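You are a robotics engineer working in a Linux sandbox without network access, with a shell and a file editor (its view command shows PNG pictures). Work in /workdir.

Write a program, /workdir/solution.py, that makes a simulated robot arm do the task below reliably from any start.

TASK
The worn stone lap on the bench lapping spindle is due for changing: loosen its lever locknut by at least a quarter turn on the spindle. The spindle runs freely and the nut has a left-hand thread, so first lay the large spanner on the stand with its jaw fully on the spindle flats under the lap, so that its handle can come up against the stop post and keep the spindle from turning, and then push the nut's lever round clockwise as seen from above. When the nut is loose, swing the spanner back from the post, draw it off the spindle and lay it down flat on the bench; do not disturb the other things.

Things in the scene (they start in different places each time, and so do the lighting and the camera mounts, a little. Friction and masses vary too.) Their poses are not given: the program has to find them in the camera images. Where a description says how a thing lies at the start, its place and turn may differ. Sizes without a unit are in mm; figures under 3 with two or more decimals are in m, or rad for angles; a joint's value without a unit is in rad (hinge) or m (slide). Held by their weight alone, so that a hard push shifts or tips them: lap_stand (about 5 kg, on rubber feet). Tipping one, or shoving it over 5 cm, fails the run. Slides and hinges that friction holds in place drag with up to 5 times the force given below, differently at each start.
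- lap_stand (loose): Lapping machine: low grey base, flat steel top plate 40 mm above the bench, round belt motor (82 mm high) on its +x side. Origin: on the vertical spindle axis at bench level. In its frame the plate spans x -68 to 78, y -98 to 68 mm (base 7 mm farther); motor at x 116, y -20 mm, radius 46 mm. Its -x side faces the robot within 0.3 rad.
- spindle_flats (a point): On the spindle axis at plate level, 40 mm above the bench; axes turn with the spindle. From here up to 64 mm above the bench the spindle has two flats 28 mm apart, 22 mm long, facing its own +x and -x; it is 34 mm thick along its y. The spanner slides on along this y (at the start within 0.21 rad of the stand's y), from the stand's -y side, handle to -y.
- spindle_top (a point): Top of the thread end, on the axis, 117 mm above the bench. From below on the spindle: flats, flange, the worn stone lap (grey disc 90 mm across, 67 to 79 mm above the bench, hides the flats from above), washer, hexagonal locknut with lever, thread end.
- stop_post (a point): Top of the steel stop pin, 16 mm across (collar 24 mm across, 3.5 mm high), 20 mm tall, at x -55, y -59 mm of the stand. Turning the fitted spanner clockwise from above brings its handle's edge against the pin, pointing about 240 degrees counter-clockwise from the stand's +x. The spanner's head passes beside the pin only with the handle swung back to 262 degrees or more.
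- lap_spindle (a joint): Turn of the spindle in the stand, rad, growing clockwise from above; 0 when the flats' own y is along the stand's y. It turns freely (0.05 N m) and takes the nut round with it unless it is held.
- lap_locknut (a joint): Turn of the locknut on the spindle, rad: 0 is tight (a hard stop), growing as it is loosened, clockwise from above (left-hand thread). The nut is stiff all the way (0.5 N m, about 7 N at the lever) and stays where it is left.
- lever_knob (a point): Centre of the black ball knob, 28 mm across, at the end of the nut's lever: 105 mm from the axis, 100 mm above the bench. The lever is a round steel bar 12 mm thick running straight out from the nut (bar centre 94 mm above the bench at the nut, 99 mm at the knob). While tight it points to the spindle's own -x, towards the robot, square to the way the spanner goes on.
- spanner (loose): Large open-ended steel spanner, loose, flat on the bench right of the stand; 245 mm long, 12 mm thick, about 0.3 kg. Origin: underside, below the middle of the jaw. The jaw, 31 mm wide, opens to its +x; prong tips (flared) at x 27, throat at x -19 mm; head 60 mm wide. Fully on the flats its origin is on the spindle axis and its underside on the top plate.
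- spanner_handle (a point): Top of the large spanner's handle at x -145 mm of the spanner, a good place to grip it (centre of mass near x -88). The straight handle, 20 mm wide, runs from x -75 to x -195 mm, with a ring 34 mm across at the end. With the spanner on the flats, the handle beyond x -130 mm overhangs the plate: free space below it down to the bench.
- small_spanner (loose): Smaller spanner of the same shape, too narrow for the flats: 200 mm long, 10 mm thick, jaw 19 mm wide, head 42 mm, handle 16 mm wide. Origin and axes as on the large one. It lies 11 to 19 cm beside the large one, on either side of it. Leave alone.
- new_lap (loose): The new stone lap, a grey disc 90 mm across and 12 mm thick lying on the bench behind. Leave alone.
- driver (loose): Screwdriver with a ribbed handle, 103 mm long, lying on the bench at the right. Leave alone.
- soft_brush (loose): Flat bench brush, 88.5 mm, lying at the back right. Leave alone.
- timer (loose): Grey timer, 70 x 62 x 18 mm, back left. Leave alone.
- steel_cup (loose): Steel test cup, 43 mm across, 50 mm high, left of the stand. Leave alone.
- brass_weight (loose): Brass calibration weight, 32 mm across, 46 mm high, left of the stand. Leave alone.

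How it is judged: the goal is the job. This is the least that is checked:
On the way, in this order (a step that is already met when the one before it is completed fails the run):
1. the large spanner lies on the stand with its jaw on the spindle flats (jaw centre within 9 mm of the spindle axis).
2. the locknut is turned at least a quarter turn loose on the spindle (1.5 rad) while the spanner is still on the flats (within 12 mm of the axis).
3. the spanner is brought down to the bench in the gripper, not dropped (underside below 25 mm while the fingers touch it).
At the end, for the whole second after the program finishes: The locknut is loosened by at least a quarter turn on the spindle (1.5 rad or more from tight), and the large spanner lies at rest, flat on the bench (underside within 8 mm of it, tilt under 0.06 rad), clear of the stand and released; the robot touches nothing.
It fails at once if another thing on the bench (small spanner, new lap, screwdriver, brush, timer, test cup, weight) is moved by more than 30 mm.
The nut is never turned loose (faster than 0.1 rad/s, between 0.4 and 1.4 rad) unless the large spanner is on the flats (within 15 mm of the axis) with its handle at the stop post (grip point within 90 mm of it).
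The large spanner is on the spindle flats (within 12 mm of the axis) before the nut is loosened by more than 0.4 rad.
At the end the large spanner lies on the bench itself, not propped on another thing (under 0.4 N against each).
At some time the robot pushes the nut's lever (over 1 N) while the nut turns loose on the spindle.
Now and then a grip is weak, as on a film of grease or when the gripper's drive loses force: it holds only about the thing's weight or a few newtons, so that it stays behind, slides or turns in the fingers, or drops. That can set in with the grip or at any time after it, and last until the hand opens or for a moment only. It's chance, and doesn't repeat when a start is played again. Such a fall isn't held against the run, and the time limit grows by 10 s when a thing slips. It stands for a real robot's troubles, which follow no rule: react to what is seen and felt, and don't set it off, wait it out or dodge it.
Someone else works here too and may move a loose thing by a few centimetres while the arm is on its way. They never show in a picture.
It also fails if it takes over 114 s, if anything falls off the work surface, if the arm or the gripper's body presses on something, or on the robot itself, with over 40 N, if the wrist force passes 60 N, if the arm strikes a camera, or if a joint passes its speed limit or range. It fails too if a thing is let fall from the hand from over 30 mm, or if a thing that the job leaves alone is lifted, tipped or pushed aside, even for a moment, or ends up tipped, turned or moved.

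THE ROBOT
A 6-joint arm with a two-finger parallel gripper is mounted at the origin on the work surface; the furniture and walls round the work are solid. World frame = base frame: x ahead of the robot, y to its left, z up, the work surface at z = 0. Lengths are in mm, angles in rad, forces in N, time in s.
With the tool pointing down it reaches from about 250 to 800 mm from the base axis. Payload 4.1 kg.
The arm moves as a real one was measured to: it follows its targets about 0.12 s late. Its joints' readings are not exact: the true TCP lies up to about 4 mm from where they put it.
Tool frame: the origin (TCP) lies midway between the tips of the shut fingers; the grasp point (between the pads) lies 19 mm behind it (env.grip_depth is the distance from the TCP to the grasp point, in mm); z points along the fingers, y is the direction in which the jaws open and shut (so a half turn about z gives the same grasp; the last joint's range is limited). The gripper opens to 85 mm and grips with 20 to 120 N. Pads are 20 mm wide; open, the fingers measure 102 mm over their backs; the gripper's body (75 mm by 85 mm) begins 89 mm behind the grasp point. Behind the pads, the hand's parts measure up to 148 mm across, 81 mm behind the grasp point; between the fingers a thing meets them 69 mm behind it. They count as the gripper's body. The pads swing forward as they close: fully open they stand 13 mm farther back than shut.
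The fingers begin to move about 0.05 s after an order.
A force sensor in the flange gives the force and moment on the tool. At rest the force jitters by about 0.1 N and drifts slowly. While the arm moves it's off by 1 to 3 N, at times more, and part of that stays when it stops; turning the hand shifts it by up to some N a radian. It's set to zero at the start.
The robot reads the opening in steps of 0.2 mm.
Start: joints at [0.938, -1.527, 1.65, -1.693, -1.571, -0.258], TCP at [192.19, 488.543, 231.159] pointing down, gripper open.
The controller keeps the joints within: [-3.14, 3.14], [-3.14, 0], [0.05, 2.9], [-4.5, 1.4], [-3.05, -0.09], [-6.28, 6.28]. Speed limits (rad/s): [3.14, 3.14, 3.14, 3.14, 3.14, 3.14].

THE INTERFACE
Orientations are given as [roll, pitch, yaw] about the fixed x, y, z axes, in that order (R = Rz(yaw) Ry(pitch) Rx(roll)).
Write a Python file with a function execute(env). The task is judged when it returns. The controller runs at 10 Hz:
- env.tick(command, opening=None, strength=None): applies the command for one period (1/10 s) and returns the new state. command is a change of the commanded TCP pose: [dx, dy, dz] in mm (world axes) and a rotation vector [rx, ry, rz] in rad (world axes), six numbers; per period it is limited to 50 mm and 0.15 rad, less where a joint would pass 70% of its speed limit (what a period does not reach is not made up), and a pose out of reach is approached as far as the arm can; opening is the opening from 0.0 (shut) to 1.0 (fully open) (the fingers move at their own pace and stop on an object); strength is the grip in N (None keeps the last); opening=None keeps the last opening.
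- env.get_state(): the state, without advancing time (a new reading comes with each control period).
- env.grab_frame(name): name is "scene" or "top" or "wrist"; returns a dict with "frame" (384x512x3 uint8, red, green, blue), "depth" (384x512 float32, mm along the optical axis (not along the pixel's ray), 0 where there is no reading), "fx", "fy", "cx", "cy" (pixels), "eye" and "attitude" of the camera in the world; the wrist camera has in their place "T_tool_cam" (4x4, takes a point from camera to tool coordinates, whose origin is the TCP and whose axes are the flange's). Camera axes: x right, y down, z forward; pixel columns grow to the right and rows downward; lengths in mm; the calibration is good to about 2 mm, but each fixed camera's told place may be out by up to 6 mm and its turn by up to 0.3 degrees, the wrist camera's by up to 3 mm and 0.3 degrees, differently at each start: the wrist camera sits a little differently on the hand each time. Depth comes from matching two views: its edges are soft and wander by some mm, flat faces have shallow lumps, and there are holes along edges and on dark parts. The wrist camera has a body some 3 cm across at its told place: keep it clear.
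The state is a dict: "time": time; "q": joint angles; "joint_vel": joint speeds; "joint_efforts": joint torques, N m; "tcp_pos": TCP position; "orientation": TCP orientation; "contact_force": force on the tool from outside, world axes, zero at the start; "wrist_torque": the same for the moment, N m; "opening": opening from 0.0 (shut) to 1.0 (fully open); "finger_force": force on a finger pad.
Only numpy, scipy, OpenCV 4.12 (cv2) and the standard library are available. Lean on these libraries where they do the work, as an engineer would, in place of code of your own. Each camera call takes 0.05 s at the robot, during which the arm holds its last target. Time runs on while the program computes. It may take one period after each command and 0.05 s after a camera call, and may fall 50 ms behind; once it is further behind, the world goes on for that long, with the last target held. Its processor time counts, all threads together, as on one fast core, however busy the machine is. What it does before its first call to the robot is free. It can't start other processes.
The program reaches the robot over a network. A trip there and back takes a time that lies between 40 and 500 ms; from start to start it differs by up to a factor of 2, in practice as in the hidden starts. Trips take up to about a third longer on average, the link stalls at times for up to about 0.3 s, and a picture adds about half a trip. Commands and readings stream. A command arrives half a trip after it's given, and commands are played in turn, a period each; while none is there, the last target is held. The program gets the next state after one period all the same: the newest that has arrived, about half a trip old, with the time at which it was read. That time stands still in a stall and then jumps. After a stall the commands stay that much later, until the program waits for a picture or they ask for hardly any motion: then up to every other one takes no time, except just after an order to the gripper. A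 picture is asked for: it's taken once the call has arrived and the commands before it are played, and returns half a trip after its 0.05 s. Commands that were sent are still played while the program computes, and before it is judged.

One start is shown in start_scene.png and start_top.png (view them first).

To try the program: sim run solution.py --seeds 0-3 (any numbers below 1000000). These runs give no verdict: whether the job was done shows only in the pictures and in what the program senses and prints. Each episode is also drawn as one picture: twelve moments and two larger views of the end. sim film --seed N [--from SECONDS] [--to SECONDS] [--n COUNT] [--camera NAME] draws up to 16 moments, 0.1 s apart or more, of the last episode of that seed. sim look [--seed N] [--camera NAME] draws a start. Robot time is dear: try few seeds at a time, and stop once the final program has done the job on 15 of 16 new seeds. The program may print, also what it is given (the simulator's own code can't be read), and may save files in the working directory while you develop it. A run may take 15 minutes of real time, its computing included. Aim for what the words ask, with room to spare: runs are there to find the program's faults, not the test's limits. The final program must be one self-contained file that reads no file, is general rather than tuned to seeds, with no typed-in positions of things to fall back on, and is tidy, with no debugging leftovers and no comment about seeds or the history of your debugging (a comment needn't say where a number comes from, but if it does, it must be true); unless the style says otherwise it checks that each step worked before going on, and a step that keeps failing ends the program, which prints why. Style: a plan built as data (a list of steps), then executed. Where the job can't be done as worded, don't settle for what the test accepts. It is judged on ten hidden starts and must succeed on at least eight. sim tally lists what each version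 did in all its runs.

View /workdir/start_scene.png

View /workdir/start_top.png

```bash
cd /workdir; ls -la; sim --help; sim run --help; sim film --help; sim look --help; nproc; python3 -c "import cv2,scipy,numpy;print(cv2.__version__,scipy.__version__,numpy.__version__)"; python3 -c "import matplotlib"
```

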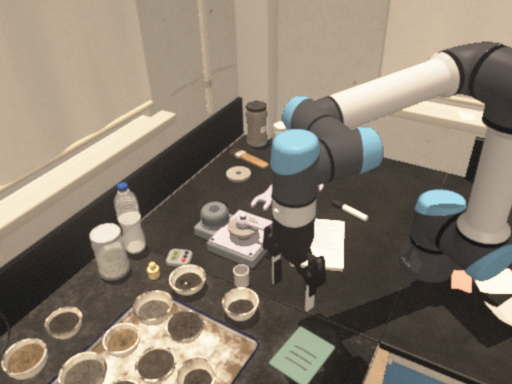

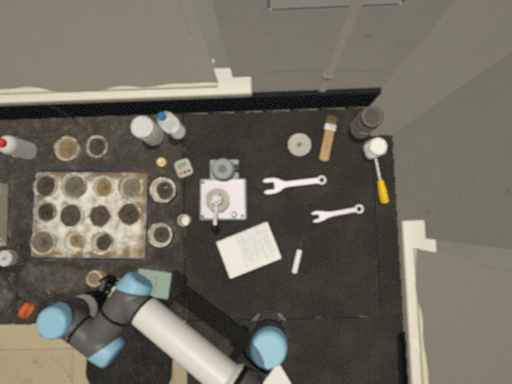

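```text
total 644
drwxr-xr-x  3 agent agent   4096 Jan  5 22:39 .
drwxr-xr-x 23 root  root    4096 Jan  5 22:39 ..
drwxr-xr-x  2 agent agent   4096 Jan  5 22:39 pics
-rw-r--r--  1 agent agent 309714 Jan  1  1970 start_scene.png
-rw-r--r--  1 agent agent 333123 Jan  1  1970 start_top.png
usage: sim [-h] {run,look,film,tally} ...

positional arguments:
  {run,look,film,tally}

options:
  -h, --help            show this help message and exit
usage: sim run [-h] [--seeds SEEDS] [--film] program

positional arguments:
  program

options:
  -h, --help     show this help message and exit
  --seeds SEEDS
  --film
usage: sim film [-h] [--seed SEED] [--from START] [--to STOP] [--n N]
                [--camera CAMERA]

options:
  -h, --help       show this help message and exit
  --seed SEED
  --from START
  --to STOP
  --n N
  --camera CAMERA
usage: sim look [-h] [--seed SEED] [--camera CAMERA]

options:
  -h, --help       show this help message and exit
  --seed SEED
  --camera CAMERA
4
4.12.0 1.16.1 2.3.5
Traceback (most recent call last):
  File "<string>", line 1, in <module>
    import matplotlib
ModuleNotFoundError: No module named 'matplotlib'
```

```bash
cd /workdir; ls pics; sim tally; for s in 1 2 3 4 5 6; do sim look --seed $s --camera top; done; sim look --seed 1 --camera wrist; ls pics
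```

```text
no runs yet
picture: /workdir/pics/look_1.png
picture: /workdir/pics/look_2.png
picture: /workdir/pics/look_3.png
picture: /workdir/pics/look_4.png
picture: /workdir/pics/look_5.png
picture: /workdir/pics/look_6.png
picture: /workdir/pics/look_7.png
look_1.png
look_2.png
look_3.png
look_4.png
look_5.png
look_6.png
look_7.png
```

```bash
cd /workdir; python3 -c "
import cv2,numpy as np
im=[cv2.imread(f'pics/look_{i}.png') for i in range(1,8)]
print([i.shape for i in im])
c=[cv2.resize(i[90:310,130:430],None,fx=2,fy=2,interpolation=cv2.INTER_CUBIC) for i in im[:6]]
cv2.imwrite('pics/m.png',np.vstack([np.hstack(c[:3]),np.hstack(c[3:])]))"
```

View /workdir/pics/m.png

View /workdir/pics/look_7.png

```text
[(384, 512, 3), (384, 512, 3), (384, 512, 3), (384, 512, 3), (384, 512, 3), (384, 512, 3), (384, 512, 3)]
```

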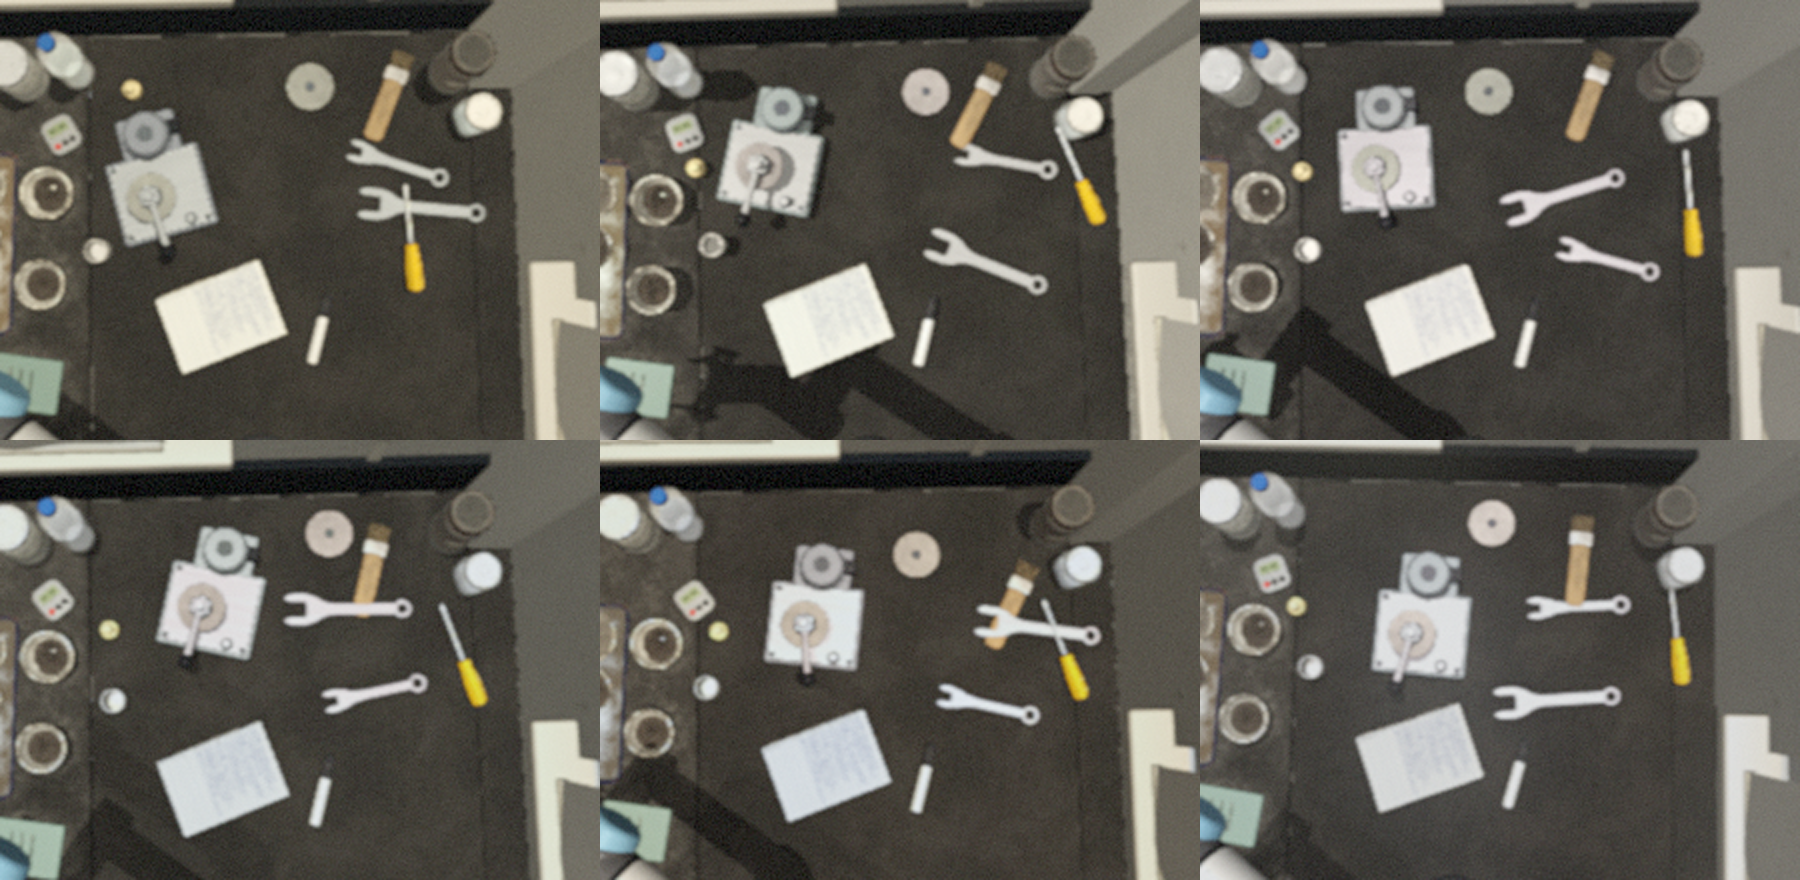

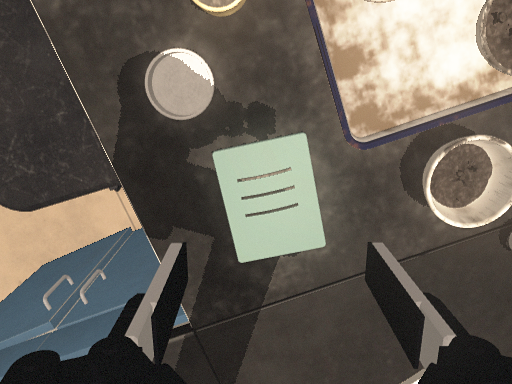

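```bash
cd /workdir; mkdir -p data; cat > explore.py <<'E'
import numpy as np, pickle, time, os
from scipy.spatial.transform import Rotation as Ro
def execute(env):
    s=env.get_state(); print(s)
    out={}
    for n in ('top','scene','wrist'):
        f=env.grab_frame(n); out[n]=(f,env.get_state())
        print(n,{k:v for k,v in f.items() if k not in('frame','depth')}, env.get_state()['time'])
    p=np.array(s['tcp_pos'],float); R=Ro.from_euler('xyz',s['orientation'])
    def go(t,yaw):
        nonlocal p,R
        Rt=Ro.from_euler('xyz',[np.pi,0,yaw]); d=np.array(t)-p; r=(Rt*R.inv()).as_rotvec()
        n=int(max(np.linalg.norm(d)/25,np.linalg.norm(r)/.08))+3
        u=np.diff(0.5-0.5*np.cos(np.linspace(0,np.pi,n+1)))
        for k in u: st=env.tick(list(d*k)+list(r*k))
        p=np.array(t,float);R=Rt
        for i in range(9):
            st=env.tick([0]*6); print(round(st['time'],2),np.round(st['tcp_pos'],2),np.round(st['contact_force'],1))
        print(np.round(st['q'],2))
    T=np.array(out['wrist'][0]['T_tool_cam'])
    yaw=s['orientation'][2]-1.2
    yaw=round(yaw/(np.pi/2))*np.pi/2
    for i,t in enumerate([(480,150,230),(480,-150,200),(500,-230,120)]):
        go(t,yaw); out[f'w{i}']=(env.grab_frame('wrist'),env.get_state())
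    pickle.dump(out,open(f'data/e{int(abs(out["top"][0]["eye"][0])*1000)}.pkl','wb'))
E
sim run explore.py --seeds 1; sim run explore.py --seeds 5 | tail -30; ls -lt data
```

```text
seed 1: ran (9.95 s)
  peaks (forces smoothed over 0.04 s; joint_speed as a share of its limit): {'wrist_N': 1.2, 'joint_speed': 0.24}
  printed:
    {'time': 0.0, 'q': array([ 0.937896, -1.527096,  1.649604, -1.6932  , -1.5708  , -0.258096]), 'joint_vel': array([-0.00052981,  0.00038609, -0.00242718,  0.00013991,  0.00191213,
            0.00192241]), 'joint_efforts': array([  0.05368366, -24.92549697, -22.90283585,  -2.54838193,
             0.06083675,   0.04872552]), 'tcp_pos': array([192.19084639, 488.54139156, 231.15471583]), 'orientation': array([-3.14156958e+00,  1.01808801e-04,  1.19599200e+00]), 'contact_force': array([0., 0., 0.]), 'wrist_torque': array([0.00602372, 0.00401558, 0.0022698 ]), 'finger_force': 0.0, 'opening': 0.9989461358313818}
    top {'fx': 361.35444305255993, 'fy': 361.35444305255993, 'cx': 260.03551497302294, 'cy': 190.4907319566742, 'eye': array([ 439.57630643,    5.85384474, 1401.57290516]), 'attitude': array([-3.08783826, -0.00551277, -1.59009215])} 0.1917
    scene {'fx': 476.24940011898514, 'fy': 476.24940011898514, 'cx': 259.05467665009525, 'cy': 185.0401317114119, 'eye': array([ -70.14297471, 1072.84345296,  957.78960788]), 'attitude': array([-2.18891654,  0.0043996 , -2.61066332])} 0.4917
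    wrist {'fx': 400.17209677921596, 'fy': 400.17209677921596, 'cx': 253.45215595867933, 'cy': 192.28835004971458, 'T_tool_cam': array([[ 8.10386205e-05, -9.61874881e-01, -2.73489866e-01,
             8.25063612e+01],
           [ 9.99999994e-01,  5.80897685e-05,  9.20090064e-05,
            -1.37057724e+01],
           [-7.26141890e-05, -2.73489872e-01,  9.61874880e-01,
            -1.89161340e+02],
           [ 0.00000000e+00,  0.00000000e+00,  0.00000000e+00,
             1.00000000e+00]])} 0.7667
    2.88 [472.69 158.69 229.97] [-5.1  0.2  0.3]
    2.99 [477.85 152.53 229.98] [-4.8 -0.3 -0.2]
    3.08 [479.53 150.52 229.95] [-4.5  0.1  0.1]
    3.18 [479.93 150.06 229.97] [-4.6  0.9  0.1]
    3.29 [479.99 150.   229.99] [-4.3  0.9 -0.1]
    3.39 [480. 150. 230.] [-4.7  0.7  0. ]
    3.48 [479.99 150.   230.  ] [-4.6  0.8  0.1]
    3.57 [480.   150.01 230.  ] [-4.7  0.6 -0.2]
    3.68 [480. 150. 230.] [-4.5  0.6  0.2]
    [ 0.03 -1.58  1.71 -1.7  -1.57  0.03]
    5.58 [ 480.08 -137.52  201.21] [-4.6 -0.1 -0.1]
    5.68 [ 480.   -146.03  200.37] [-4.5  0.2 -0.3]
    5.78 [ 479.97 -149.15  200.03] [-4.7  0.1  0.2]
    5.88 [ 479.98 -149.9   199.99] [-4.7  0.1  0. ]
    5.98 [ 479.99 -149.99  200.  ] [-5.   0.1  0.2]
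    6.05 [ 480. -150.  200.] [-4.7  0.4  0.1]
    6.18 [ 480. -150.  200.] [-4.8  0.1  0.2]
    6.28 [ 480.   -150.    200.01] [-4.8  0.2  0.4]
    6.38 [ 480. -150.  200.] [-5.   0.4  0.3]
    [-0.57 -1.57  1.77 -1.77 -1.57 -0.57]
    7.48 [ 496.81 -216.97  132.96] [-4.1 -0.1  0.6]
    7.58 [ 498.82 -225.82  123.91] [-4.5 -0.4 -0.3]
    7.68 [ 499.64 -229.2   120.59] [-4.  -0.8  0.2]
    7.78 [ 499.91 -229.87  120.03] [-4.1 -0.1  0.5]
    7.87 [ 499.98 -229.97  120.  ] [-4.1  0.2  0.8]
    7.96 [ 499.99 -230.    119.99] [-4.1 -0.   0.2]
    8.07 [ 500. -230.  120.] [-3.9  0.1  0.7]
    8.18 [ 500. -230.  120.] [-4.1  0.4  0.8]
    8.28 [ 500. -230.  120.] [-4.   0.2  0.5]
    [-0.68 -1.4   1.8  -1.97 -1.57 -0.68]
seed 1 drawn, picture: /workdir/pics/film_1_1.png
1 run
    3.58 [476.37 154.3  229.95] [ 3.2 -1.9  0.1]
    3.67 [478.87 151.3  229.95] [ 3.4 -1.1 -0.4]
    3.79 [479.89 150.11 229.96] [ 2.9 -1.6 -0.3]
    3.85 [479.97 150.03 229.97] [ 2.4 -1.7 -0.1]
    3.99 [480.   150.   229.98] [ 2.4 -1.2  0.2]
    4.08 [480.   150.   229.99] [ 2.4 -1.3  0.2]
    4.16 [480.01 150.   230.01] [ 2.5 -1.5 -0.2]
    [ 0.03 -1.58  1.71 -1.7  -1.57  0.03]
    6.25 [ 480.22 -120.01  202.98] [ 2.7 -1.2 -0.6]
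    6.36 [ 480.09 -136.52  201.3 ] [ 3.7 -1.3 -0.1]
    6.43 [ 480.02 -143.91  200.59] [ 2.8 -0.8 -0.3]
    6.54 [ 479.98 -148.85  200.05] [ 3.6 -1.3 -0.2]
    6.66 [ 479.99 -149.89  199.97] [ 3.6 -1.3 -0. ]
    6.76 [ 480.   -149.99  199.99] [ 3.2 -1.6 -0.2]
    6.83 [ 480. -150.  200.] [ 3.5 -1.4  0.1]
    6.96 [ 480.   -150.01  199.99] [ 3.3 -1.3  0.3]
    7.06 [ 480.   -150.    199.99] [ 3.4 -1.3 -0.1]
    [-0.57 -1.57  1.77 -1.77 -1.57 -0.57]
    8.27 [ 491.27 -193.65  156.65] [ 3.1 -0.1 -0.3]
    8.41 [ 495.28 -211.81  137.76] [ 3.4 -0.2 -1.3]
    8.5 [ 497.49 -219.49  130.6 ] [ 3.1 -1.   0.7]
    8.59 [ 498.96 -226.11  123.75] [ 3.4 -0.3 -0.2]
    8.7 [ 499.71 -229.34  120.47] [ 3.7 -1.4  0.2]
    8.79 [ 499.92 -229.87  120.03] [ 2.8 -1.2  0.5]
    8.89 [ 499.99 -229.98  119.99] [ 2.8 -1.2  0.6]
    9.01 [ 499.99 -230.    119.99] [ 2.7 -1.1  0.3]
    9.11 [ 500.   -230.    119.99] [ 2.8 -0.8  0.5]
    [-0.68 -1.4   1.8  -1.97 -1.57 -0.68]
seed 5 drawn, picture: /workdir/pics/film_2_5.png
1 run
total 16144
-rw-r--r-- 1 agent agent 8262678 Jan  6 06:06 e416185.pkl
-rw-r--r-- 1 agent agent 8262678 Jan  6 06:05 e439576.pkl
```

```bash
cd /workdir; cat > v.py <<'E'
import pickle,numpy as np,cv2
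from scipy.spatial.transform import Rotation as Ro
def pose(f,s):
    if 'T_tool_cam' in f:
        R=Ro.from_euler('xyz',s['orientation']).as_matrix();T=f['T_tool_cam'];return R@T[:3,:3],R@T[:3,3]+s['tcp_pos']
    return Ro.from_euler('xyz',f['attitude']).as_matrix(),f['eye']
def cloud(f,s):
    R,t=pose(f,s);v,u=np.mgrid[:384,:512];d=f['depth']
    return np.stack([(u-f['cx'])/f['fx']*d,(v-f['cy'])/f['fy']*d,d],-1)@R.T+t
def hv(f,s,lo,hi):
    z=cloud(f,s)[...,2];im=cv2.applyColorMap(np.clip((z-lo)/(hi-lo)*255,0,255).astype('u1'),cv2.COLORMAP_TURBO);im[f['depth']==0]=0;return im
if __name__=='__main__':
  for n in('e439576','e416185'):
    o=pickle.load(open(f'data/{n}.pkl','rb'))
    ks=[('top',110),('w0',120),('w1',35),('w2',35)]
    cv2.imwrite(f'pics/{n}.png',np.vstack([np.hstack([o[k][0]['frame'][...,::-1] for k,h in ks]),np.hstack([hv(*o[k],-8,h) for k,h in ks])]))
E
python3 v.py
```

View /workdir/pics/e439576.png

View /workdir/pics/e416185.png

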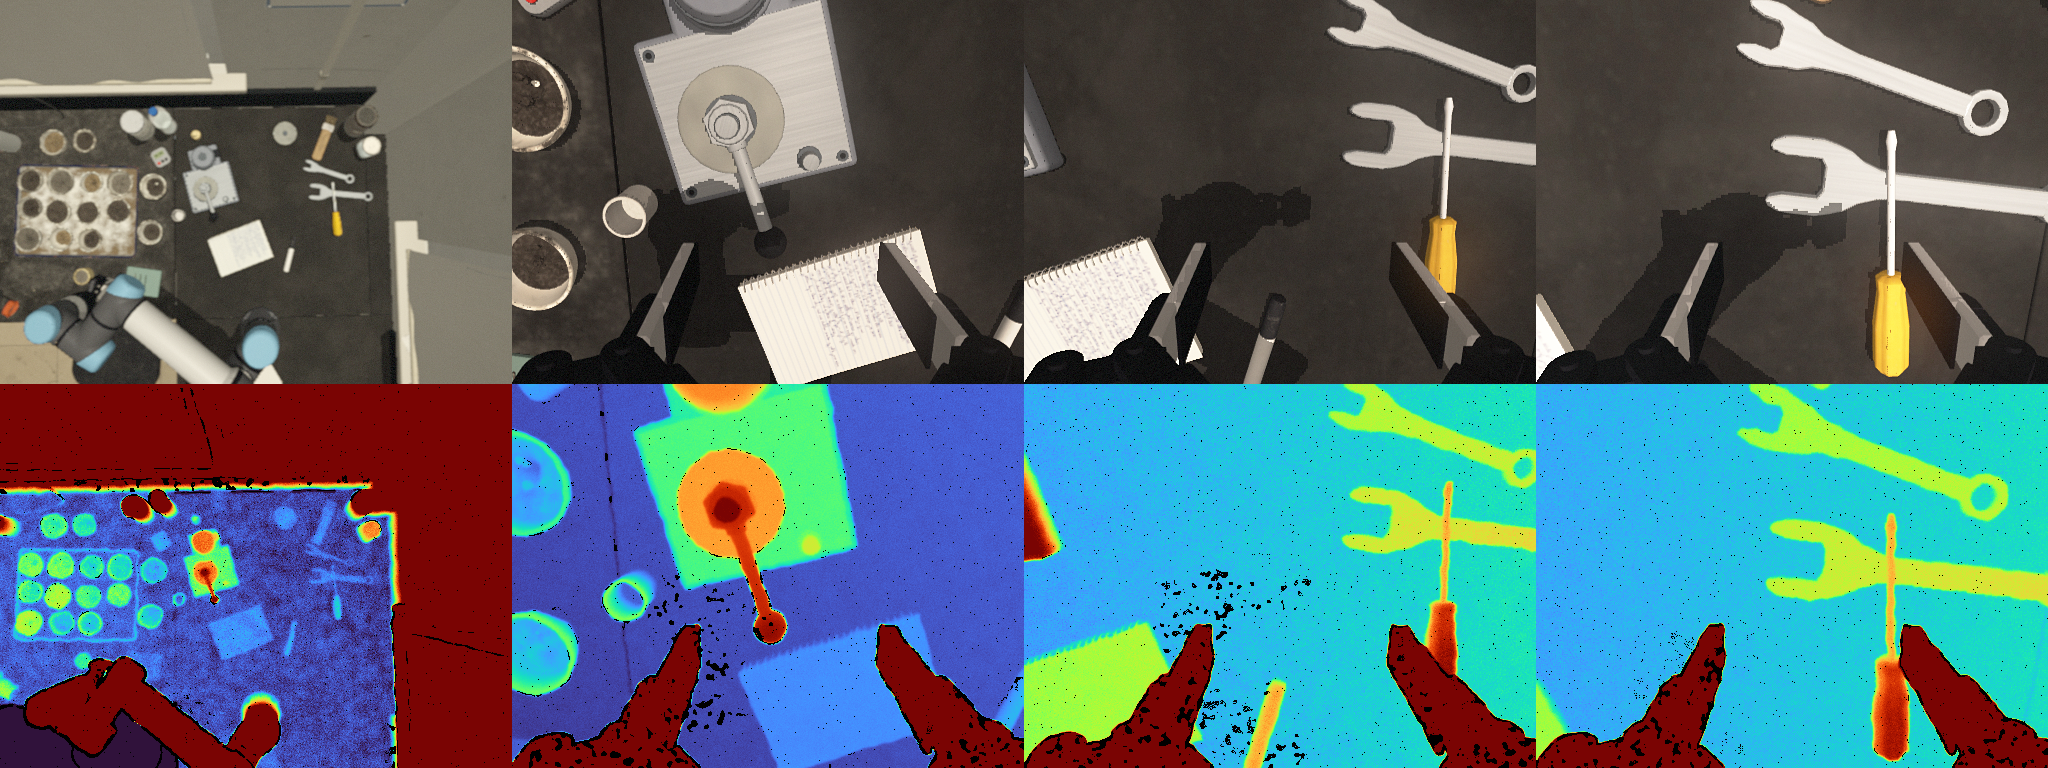

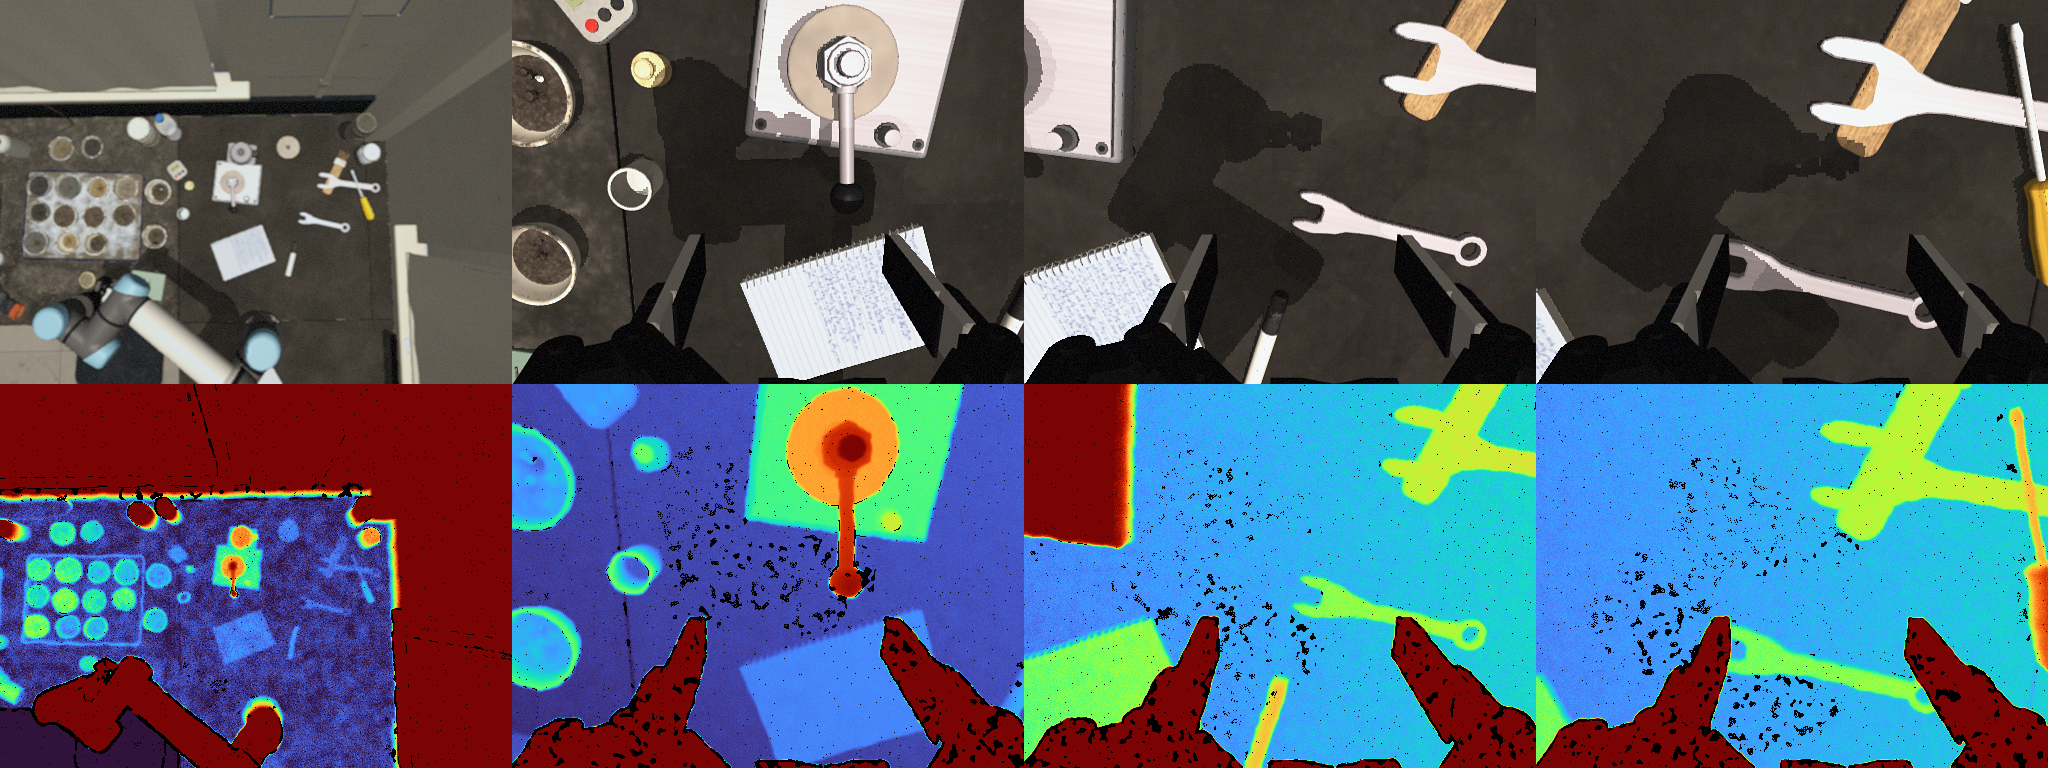

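```bash
cd /workdir; cat > explore2.py <<'E'
import numpy as np, pickle, time, os
from scipy.spatial.transform import Rotation as Ro
def execute(env):
    s=env.get_state()
    out={}
    for n in ('top','scene','wrist'):
        f=env.grab_frame(n); out[n]=(f,env.get_state())
    p=np.array(s['tcp_pos'],float); R=Ro.from_euler('xyz',s['orientation'])
    def go(t,yaw,op=None):
        nonlocal p,R
        Rt=Ro.from_euler('xyz',[np.pi,0,yaw]); d=np.array(t)-p; r=(Rt*R.inv()).as_rotvec()
        n=int(max(np.linalg.norm(d)/25,np.linalg.norm(r)/.08))+5
        u=np.diff(0.5-0.5*np.cos(np.linspace(0,np.pi,n+1)))
        for k in u: st=env.tick(list(d*k)+list(r*k),op)
        p=np.array(t,float);R=Rt
        for i in range(8): st=env.tick([0]*6)
        print(st['time'],st['tcp_pos'].round(2),st['opening'],st['contact_force'].round(1),st['wrist_torque'].round(2),st['finger_force'])
        return st
    h=np.pi/2
    for i,(t,y,op) in enumerate([((530,130,170),0,0),((570,70,170),h,.5),((570,70,260),h,.25),((570,-40,150),h,1),((570,-40,50),h,.5),((540,-240,250),h,.5),((540,-220,130),h,.5),((440,-110,30),h,.5)]):
        go(t,y,op); out[f'w{i}']=(env.grab_frame('wrist'),env.get_state())
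    pickle.dump(out,open(f'data/f{int(abs(out["top"][0]["eye"][0])*1000)}.pkl','wb'))
    st=go((440,-110,5),h); f0=st['contact_force']
    for i in range(60):
        st=env.tick([0,0,-.3,0,0,0]); print(round(st['time'],2),round(5-.3*(i+1),1),st['tcp_pos'].round(2),(st['contact_force']-f0).round(1),st['opening'])
        if st['contact_force'][2]-f0[2]>5: break
    for i in range(10):
        st=env.tick([0]*6); print(round(st['time'],2),st['tcp_pos'].round(2),(st['contact_force']-f0).round(1),st['opening'])
    go((440,-110,30),h)
E
sim run explore2.py --seeds 3; ls data
```

```text
seed 3: ran (29.56 s)
  peaks (forces smoothed over 0.04 s; joint_speed as a share of its limit): {'wrist_N': 43.82, 'joint_speed': 0.35}; upsets: ['spanner was moved 25 mm at 3.5 s']
  printed:
    4.1917 [530.01 130.   170.01] 0.0 [-0.2 -0.8 -0.7] [-0.04  0.01 -0.01] 0.0
    7.8333 [570.01  70.01 170.01] 0.5005854800936769 [-0.9 -0.  -1.1] [-0.03  0.02  0.01] 0.0
    9.8667 [570.01  70.   260.01] 0.24918032786885244 [-0.6  0.  -0.8] [-0.02  0.01  0.01] 0.0
    12.2 [570. -40. 150.] 0.9989461358313818 [-0.8  0.  -0.9] [-0.03  0.03  0.01] 0.0
    14.325 [570.02 -40.01  50.02] 0.5005854800936769 [-0.6  0.3 -0.4] [-0.02  0.02 -0.  ] 0.0
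    17.0833 [ 540.   -240.01  249.99] 0.5005854800936769 [-0.9  0.2 -1.1] [-0.03  0.03  0.01] 0.0
    19.2083 [ 540.01 -220.01  130.  ] 0.5005854800936769 [-0.2  0.3 -0.5] [-0.03  0.03  0.  ] 0.0
    21.5667 [ 440.01 -110.     30.  ] 0.5005854800936769 [-0.4 -0.7 -0. ] [-0.03  0.02  0.  ] 0.0
    23.3833 [ 440. -110.    5.] 0.5005854800936769 [ 0.4 -0.1 -0.3] [-0.03  0.01 -0.01] 0.0
    23.49 4.7 [ 440. -110.    5.] [-0.2 -0.   0.2] 0.5005854800936769
    23.6 4.4 [ 440.01 -110.01    5.  ] [-0.  -0.1 -0. ] 0.5005854800936769
    23.7 4.1 [ 440.01 -110.      5.  ] [-0.2  0.1  0.1] 0.5005854800936769
    23.8 3.8 [ 440.02 -110.      4.83] [-0.2  0.2  0.1] 0.5005854800936769
    23.87 3.5 [ 440.01 -110.01    4.64] [-0.2  0.2  0.4] 0.5005854800936769
    24.0 3.2 [ 440.01 -110.      4.25] [-0.4  0.1  0.2] 0.5005854800936769
    24.09 2.9 [ 440.   -110.      3.98] [-0.5  0.1  0.3] 0.5005854800936769
    24.17 2.6 [ 440.   -110.      3.75] [-0.4 -0.2 -0. ] 0.5005854800936769
    24.3 2.3 [ 440.01 -110.      3.36] [-1.1  0.4  0.3] 0.5005854800936769
    24.37 2.0 [ 440.   -110.      3.17] [-1.   0.5  0.3] 0.5005854800936769
    24.48 1.7 [ 440.01 -110.      2.87] [-0.8  0.2 -0.1] 0.5005854800936769
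    24.6 1.4 [ 440.01 -110.01    2.5 ] [-0.6  0.1  0.4] 0.5005854800936769
    24.68 1.1 [ 440.01 -110.      2.25] [-0.8  0.1  0. ] 0.5005854800936769
    24.77 0.8 [ 440.   -110.01    2.  ] [-0.8  0.1 -0.1] 0.5005854800936769
    24.9 0.5 [ 440.  -110.     1.6] [-0.9  0.3 -0. ] 0.5005854800936769
    25.0 0.2 [ 440.01 -110.      1.3 ] [-1.   0.4 -0.1] 0.5005854800936769
    25.06 -0.1 [ 440.   -110.      1.12] [-0.9  1.  -0.1] 0.5005854800936769
    25.14 -0.4 [ 440.   -110.      0.87] [-1.1  0.4  0.1] 0.5005854800936769
    25.27 -0.7 [ 440.01 -110.      0.48] [-0.9  0.6 -0. ] 0.5005854800936769
    25.37 -1.0 [ 4.4001e+02 -1.1000e+02  2.0000e-01] [-0.5  0.4  0.3] 0.5005854800936769
    25.5 -1.3 [ 4.4009e+02 -1.1003e+02 -1.0000e-01] [-2.7  1.3  4.9] 0.5005854800936769
    25.6 -1.6 [ 4.4018e+02 -1.1004e+02 -2.1000e-01] [-5.7  3.  12.1] 0.5005854800936769
    25.7 [ 4.4025e+02 -1.1006e+02 -2.8000e-01] [-9.   4.7 20.5] 0.5005854800936769
    25.8 [ 4.4031e+02 -1.1007e+02 -3.4000e-01] [-12.2   6.9  29.1] 0.5005854800936769
    25.9 [ 4.4036e+02 -1.1009e+02 -4.1000e-01] [-15.5   8.6  37.7] 0.5005854800936769
    25.98 [ 4.4038e+02 -1.1009e+02 -4.1000e-01] [-16.5   9.   39.4] 0.5005854800936769
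    26.1 [ 4.4038e+02 -1.1010e+02 -4.2000e-01] [-16.4   9.3  39.6] 0.5005854800936769
    26.18 [ 4.4039e+02 -1.1010e+02 -4.1000e-01] [-16.4   9.4  39.8] 0.5005854800936769
    26.27 [ 4.4039e+02 -1.1010e+02 -4.1000e-01] [-16.5   9.5  39.7] 0.5005854800936769
    26.34 [ 4.4038e+02 -1.1010e+02 -4.1000e-01] [-16.4   9.3  39.6] 0.5005854800936769
    26.5 [ 4.4039e+02 -1.1011e+02 -4.1000e-01] [-16.5   9.3  39.9] 0.5005854800936769
    26.55 [ 4.4038e+02 -1.1010e+02 -4.1000e-01] [-16.6   9.1  39.7] 0.5005854800936769
    27.9917 [ 440.  -110.    23.4] 0.5005854800936769 [-0.8 -0.4 -1.3] [-0.04  0.03  0.  ] 0.0
seed 3 drawn, picture: /workdir/pics/film_3_3.png
1 run
e416185.pkl
e439576.pkl
f441098.pkl
```

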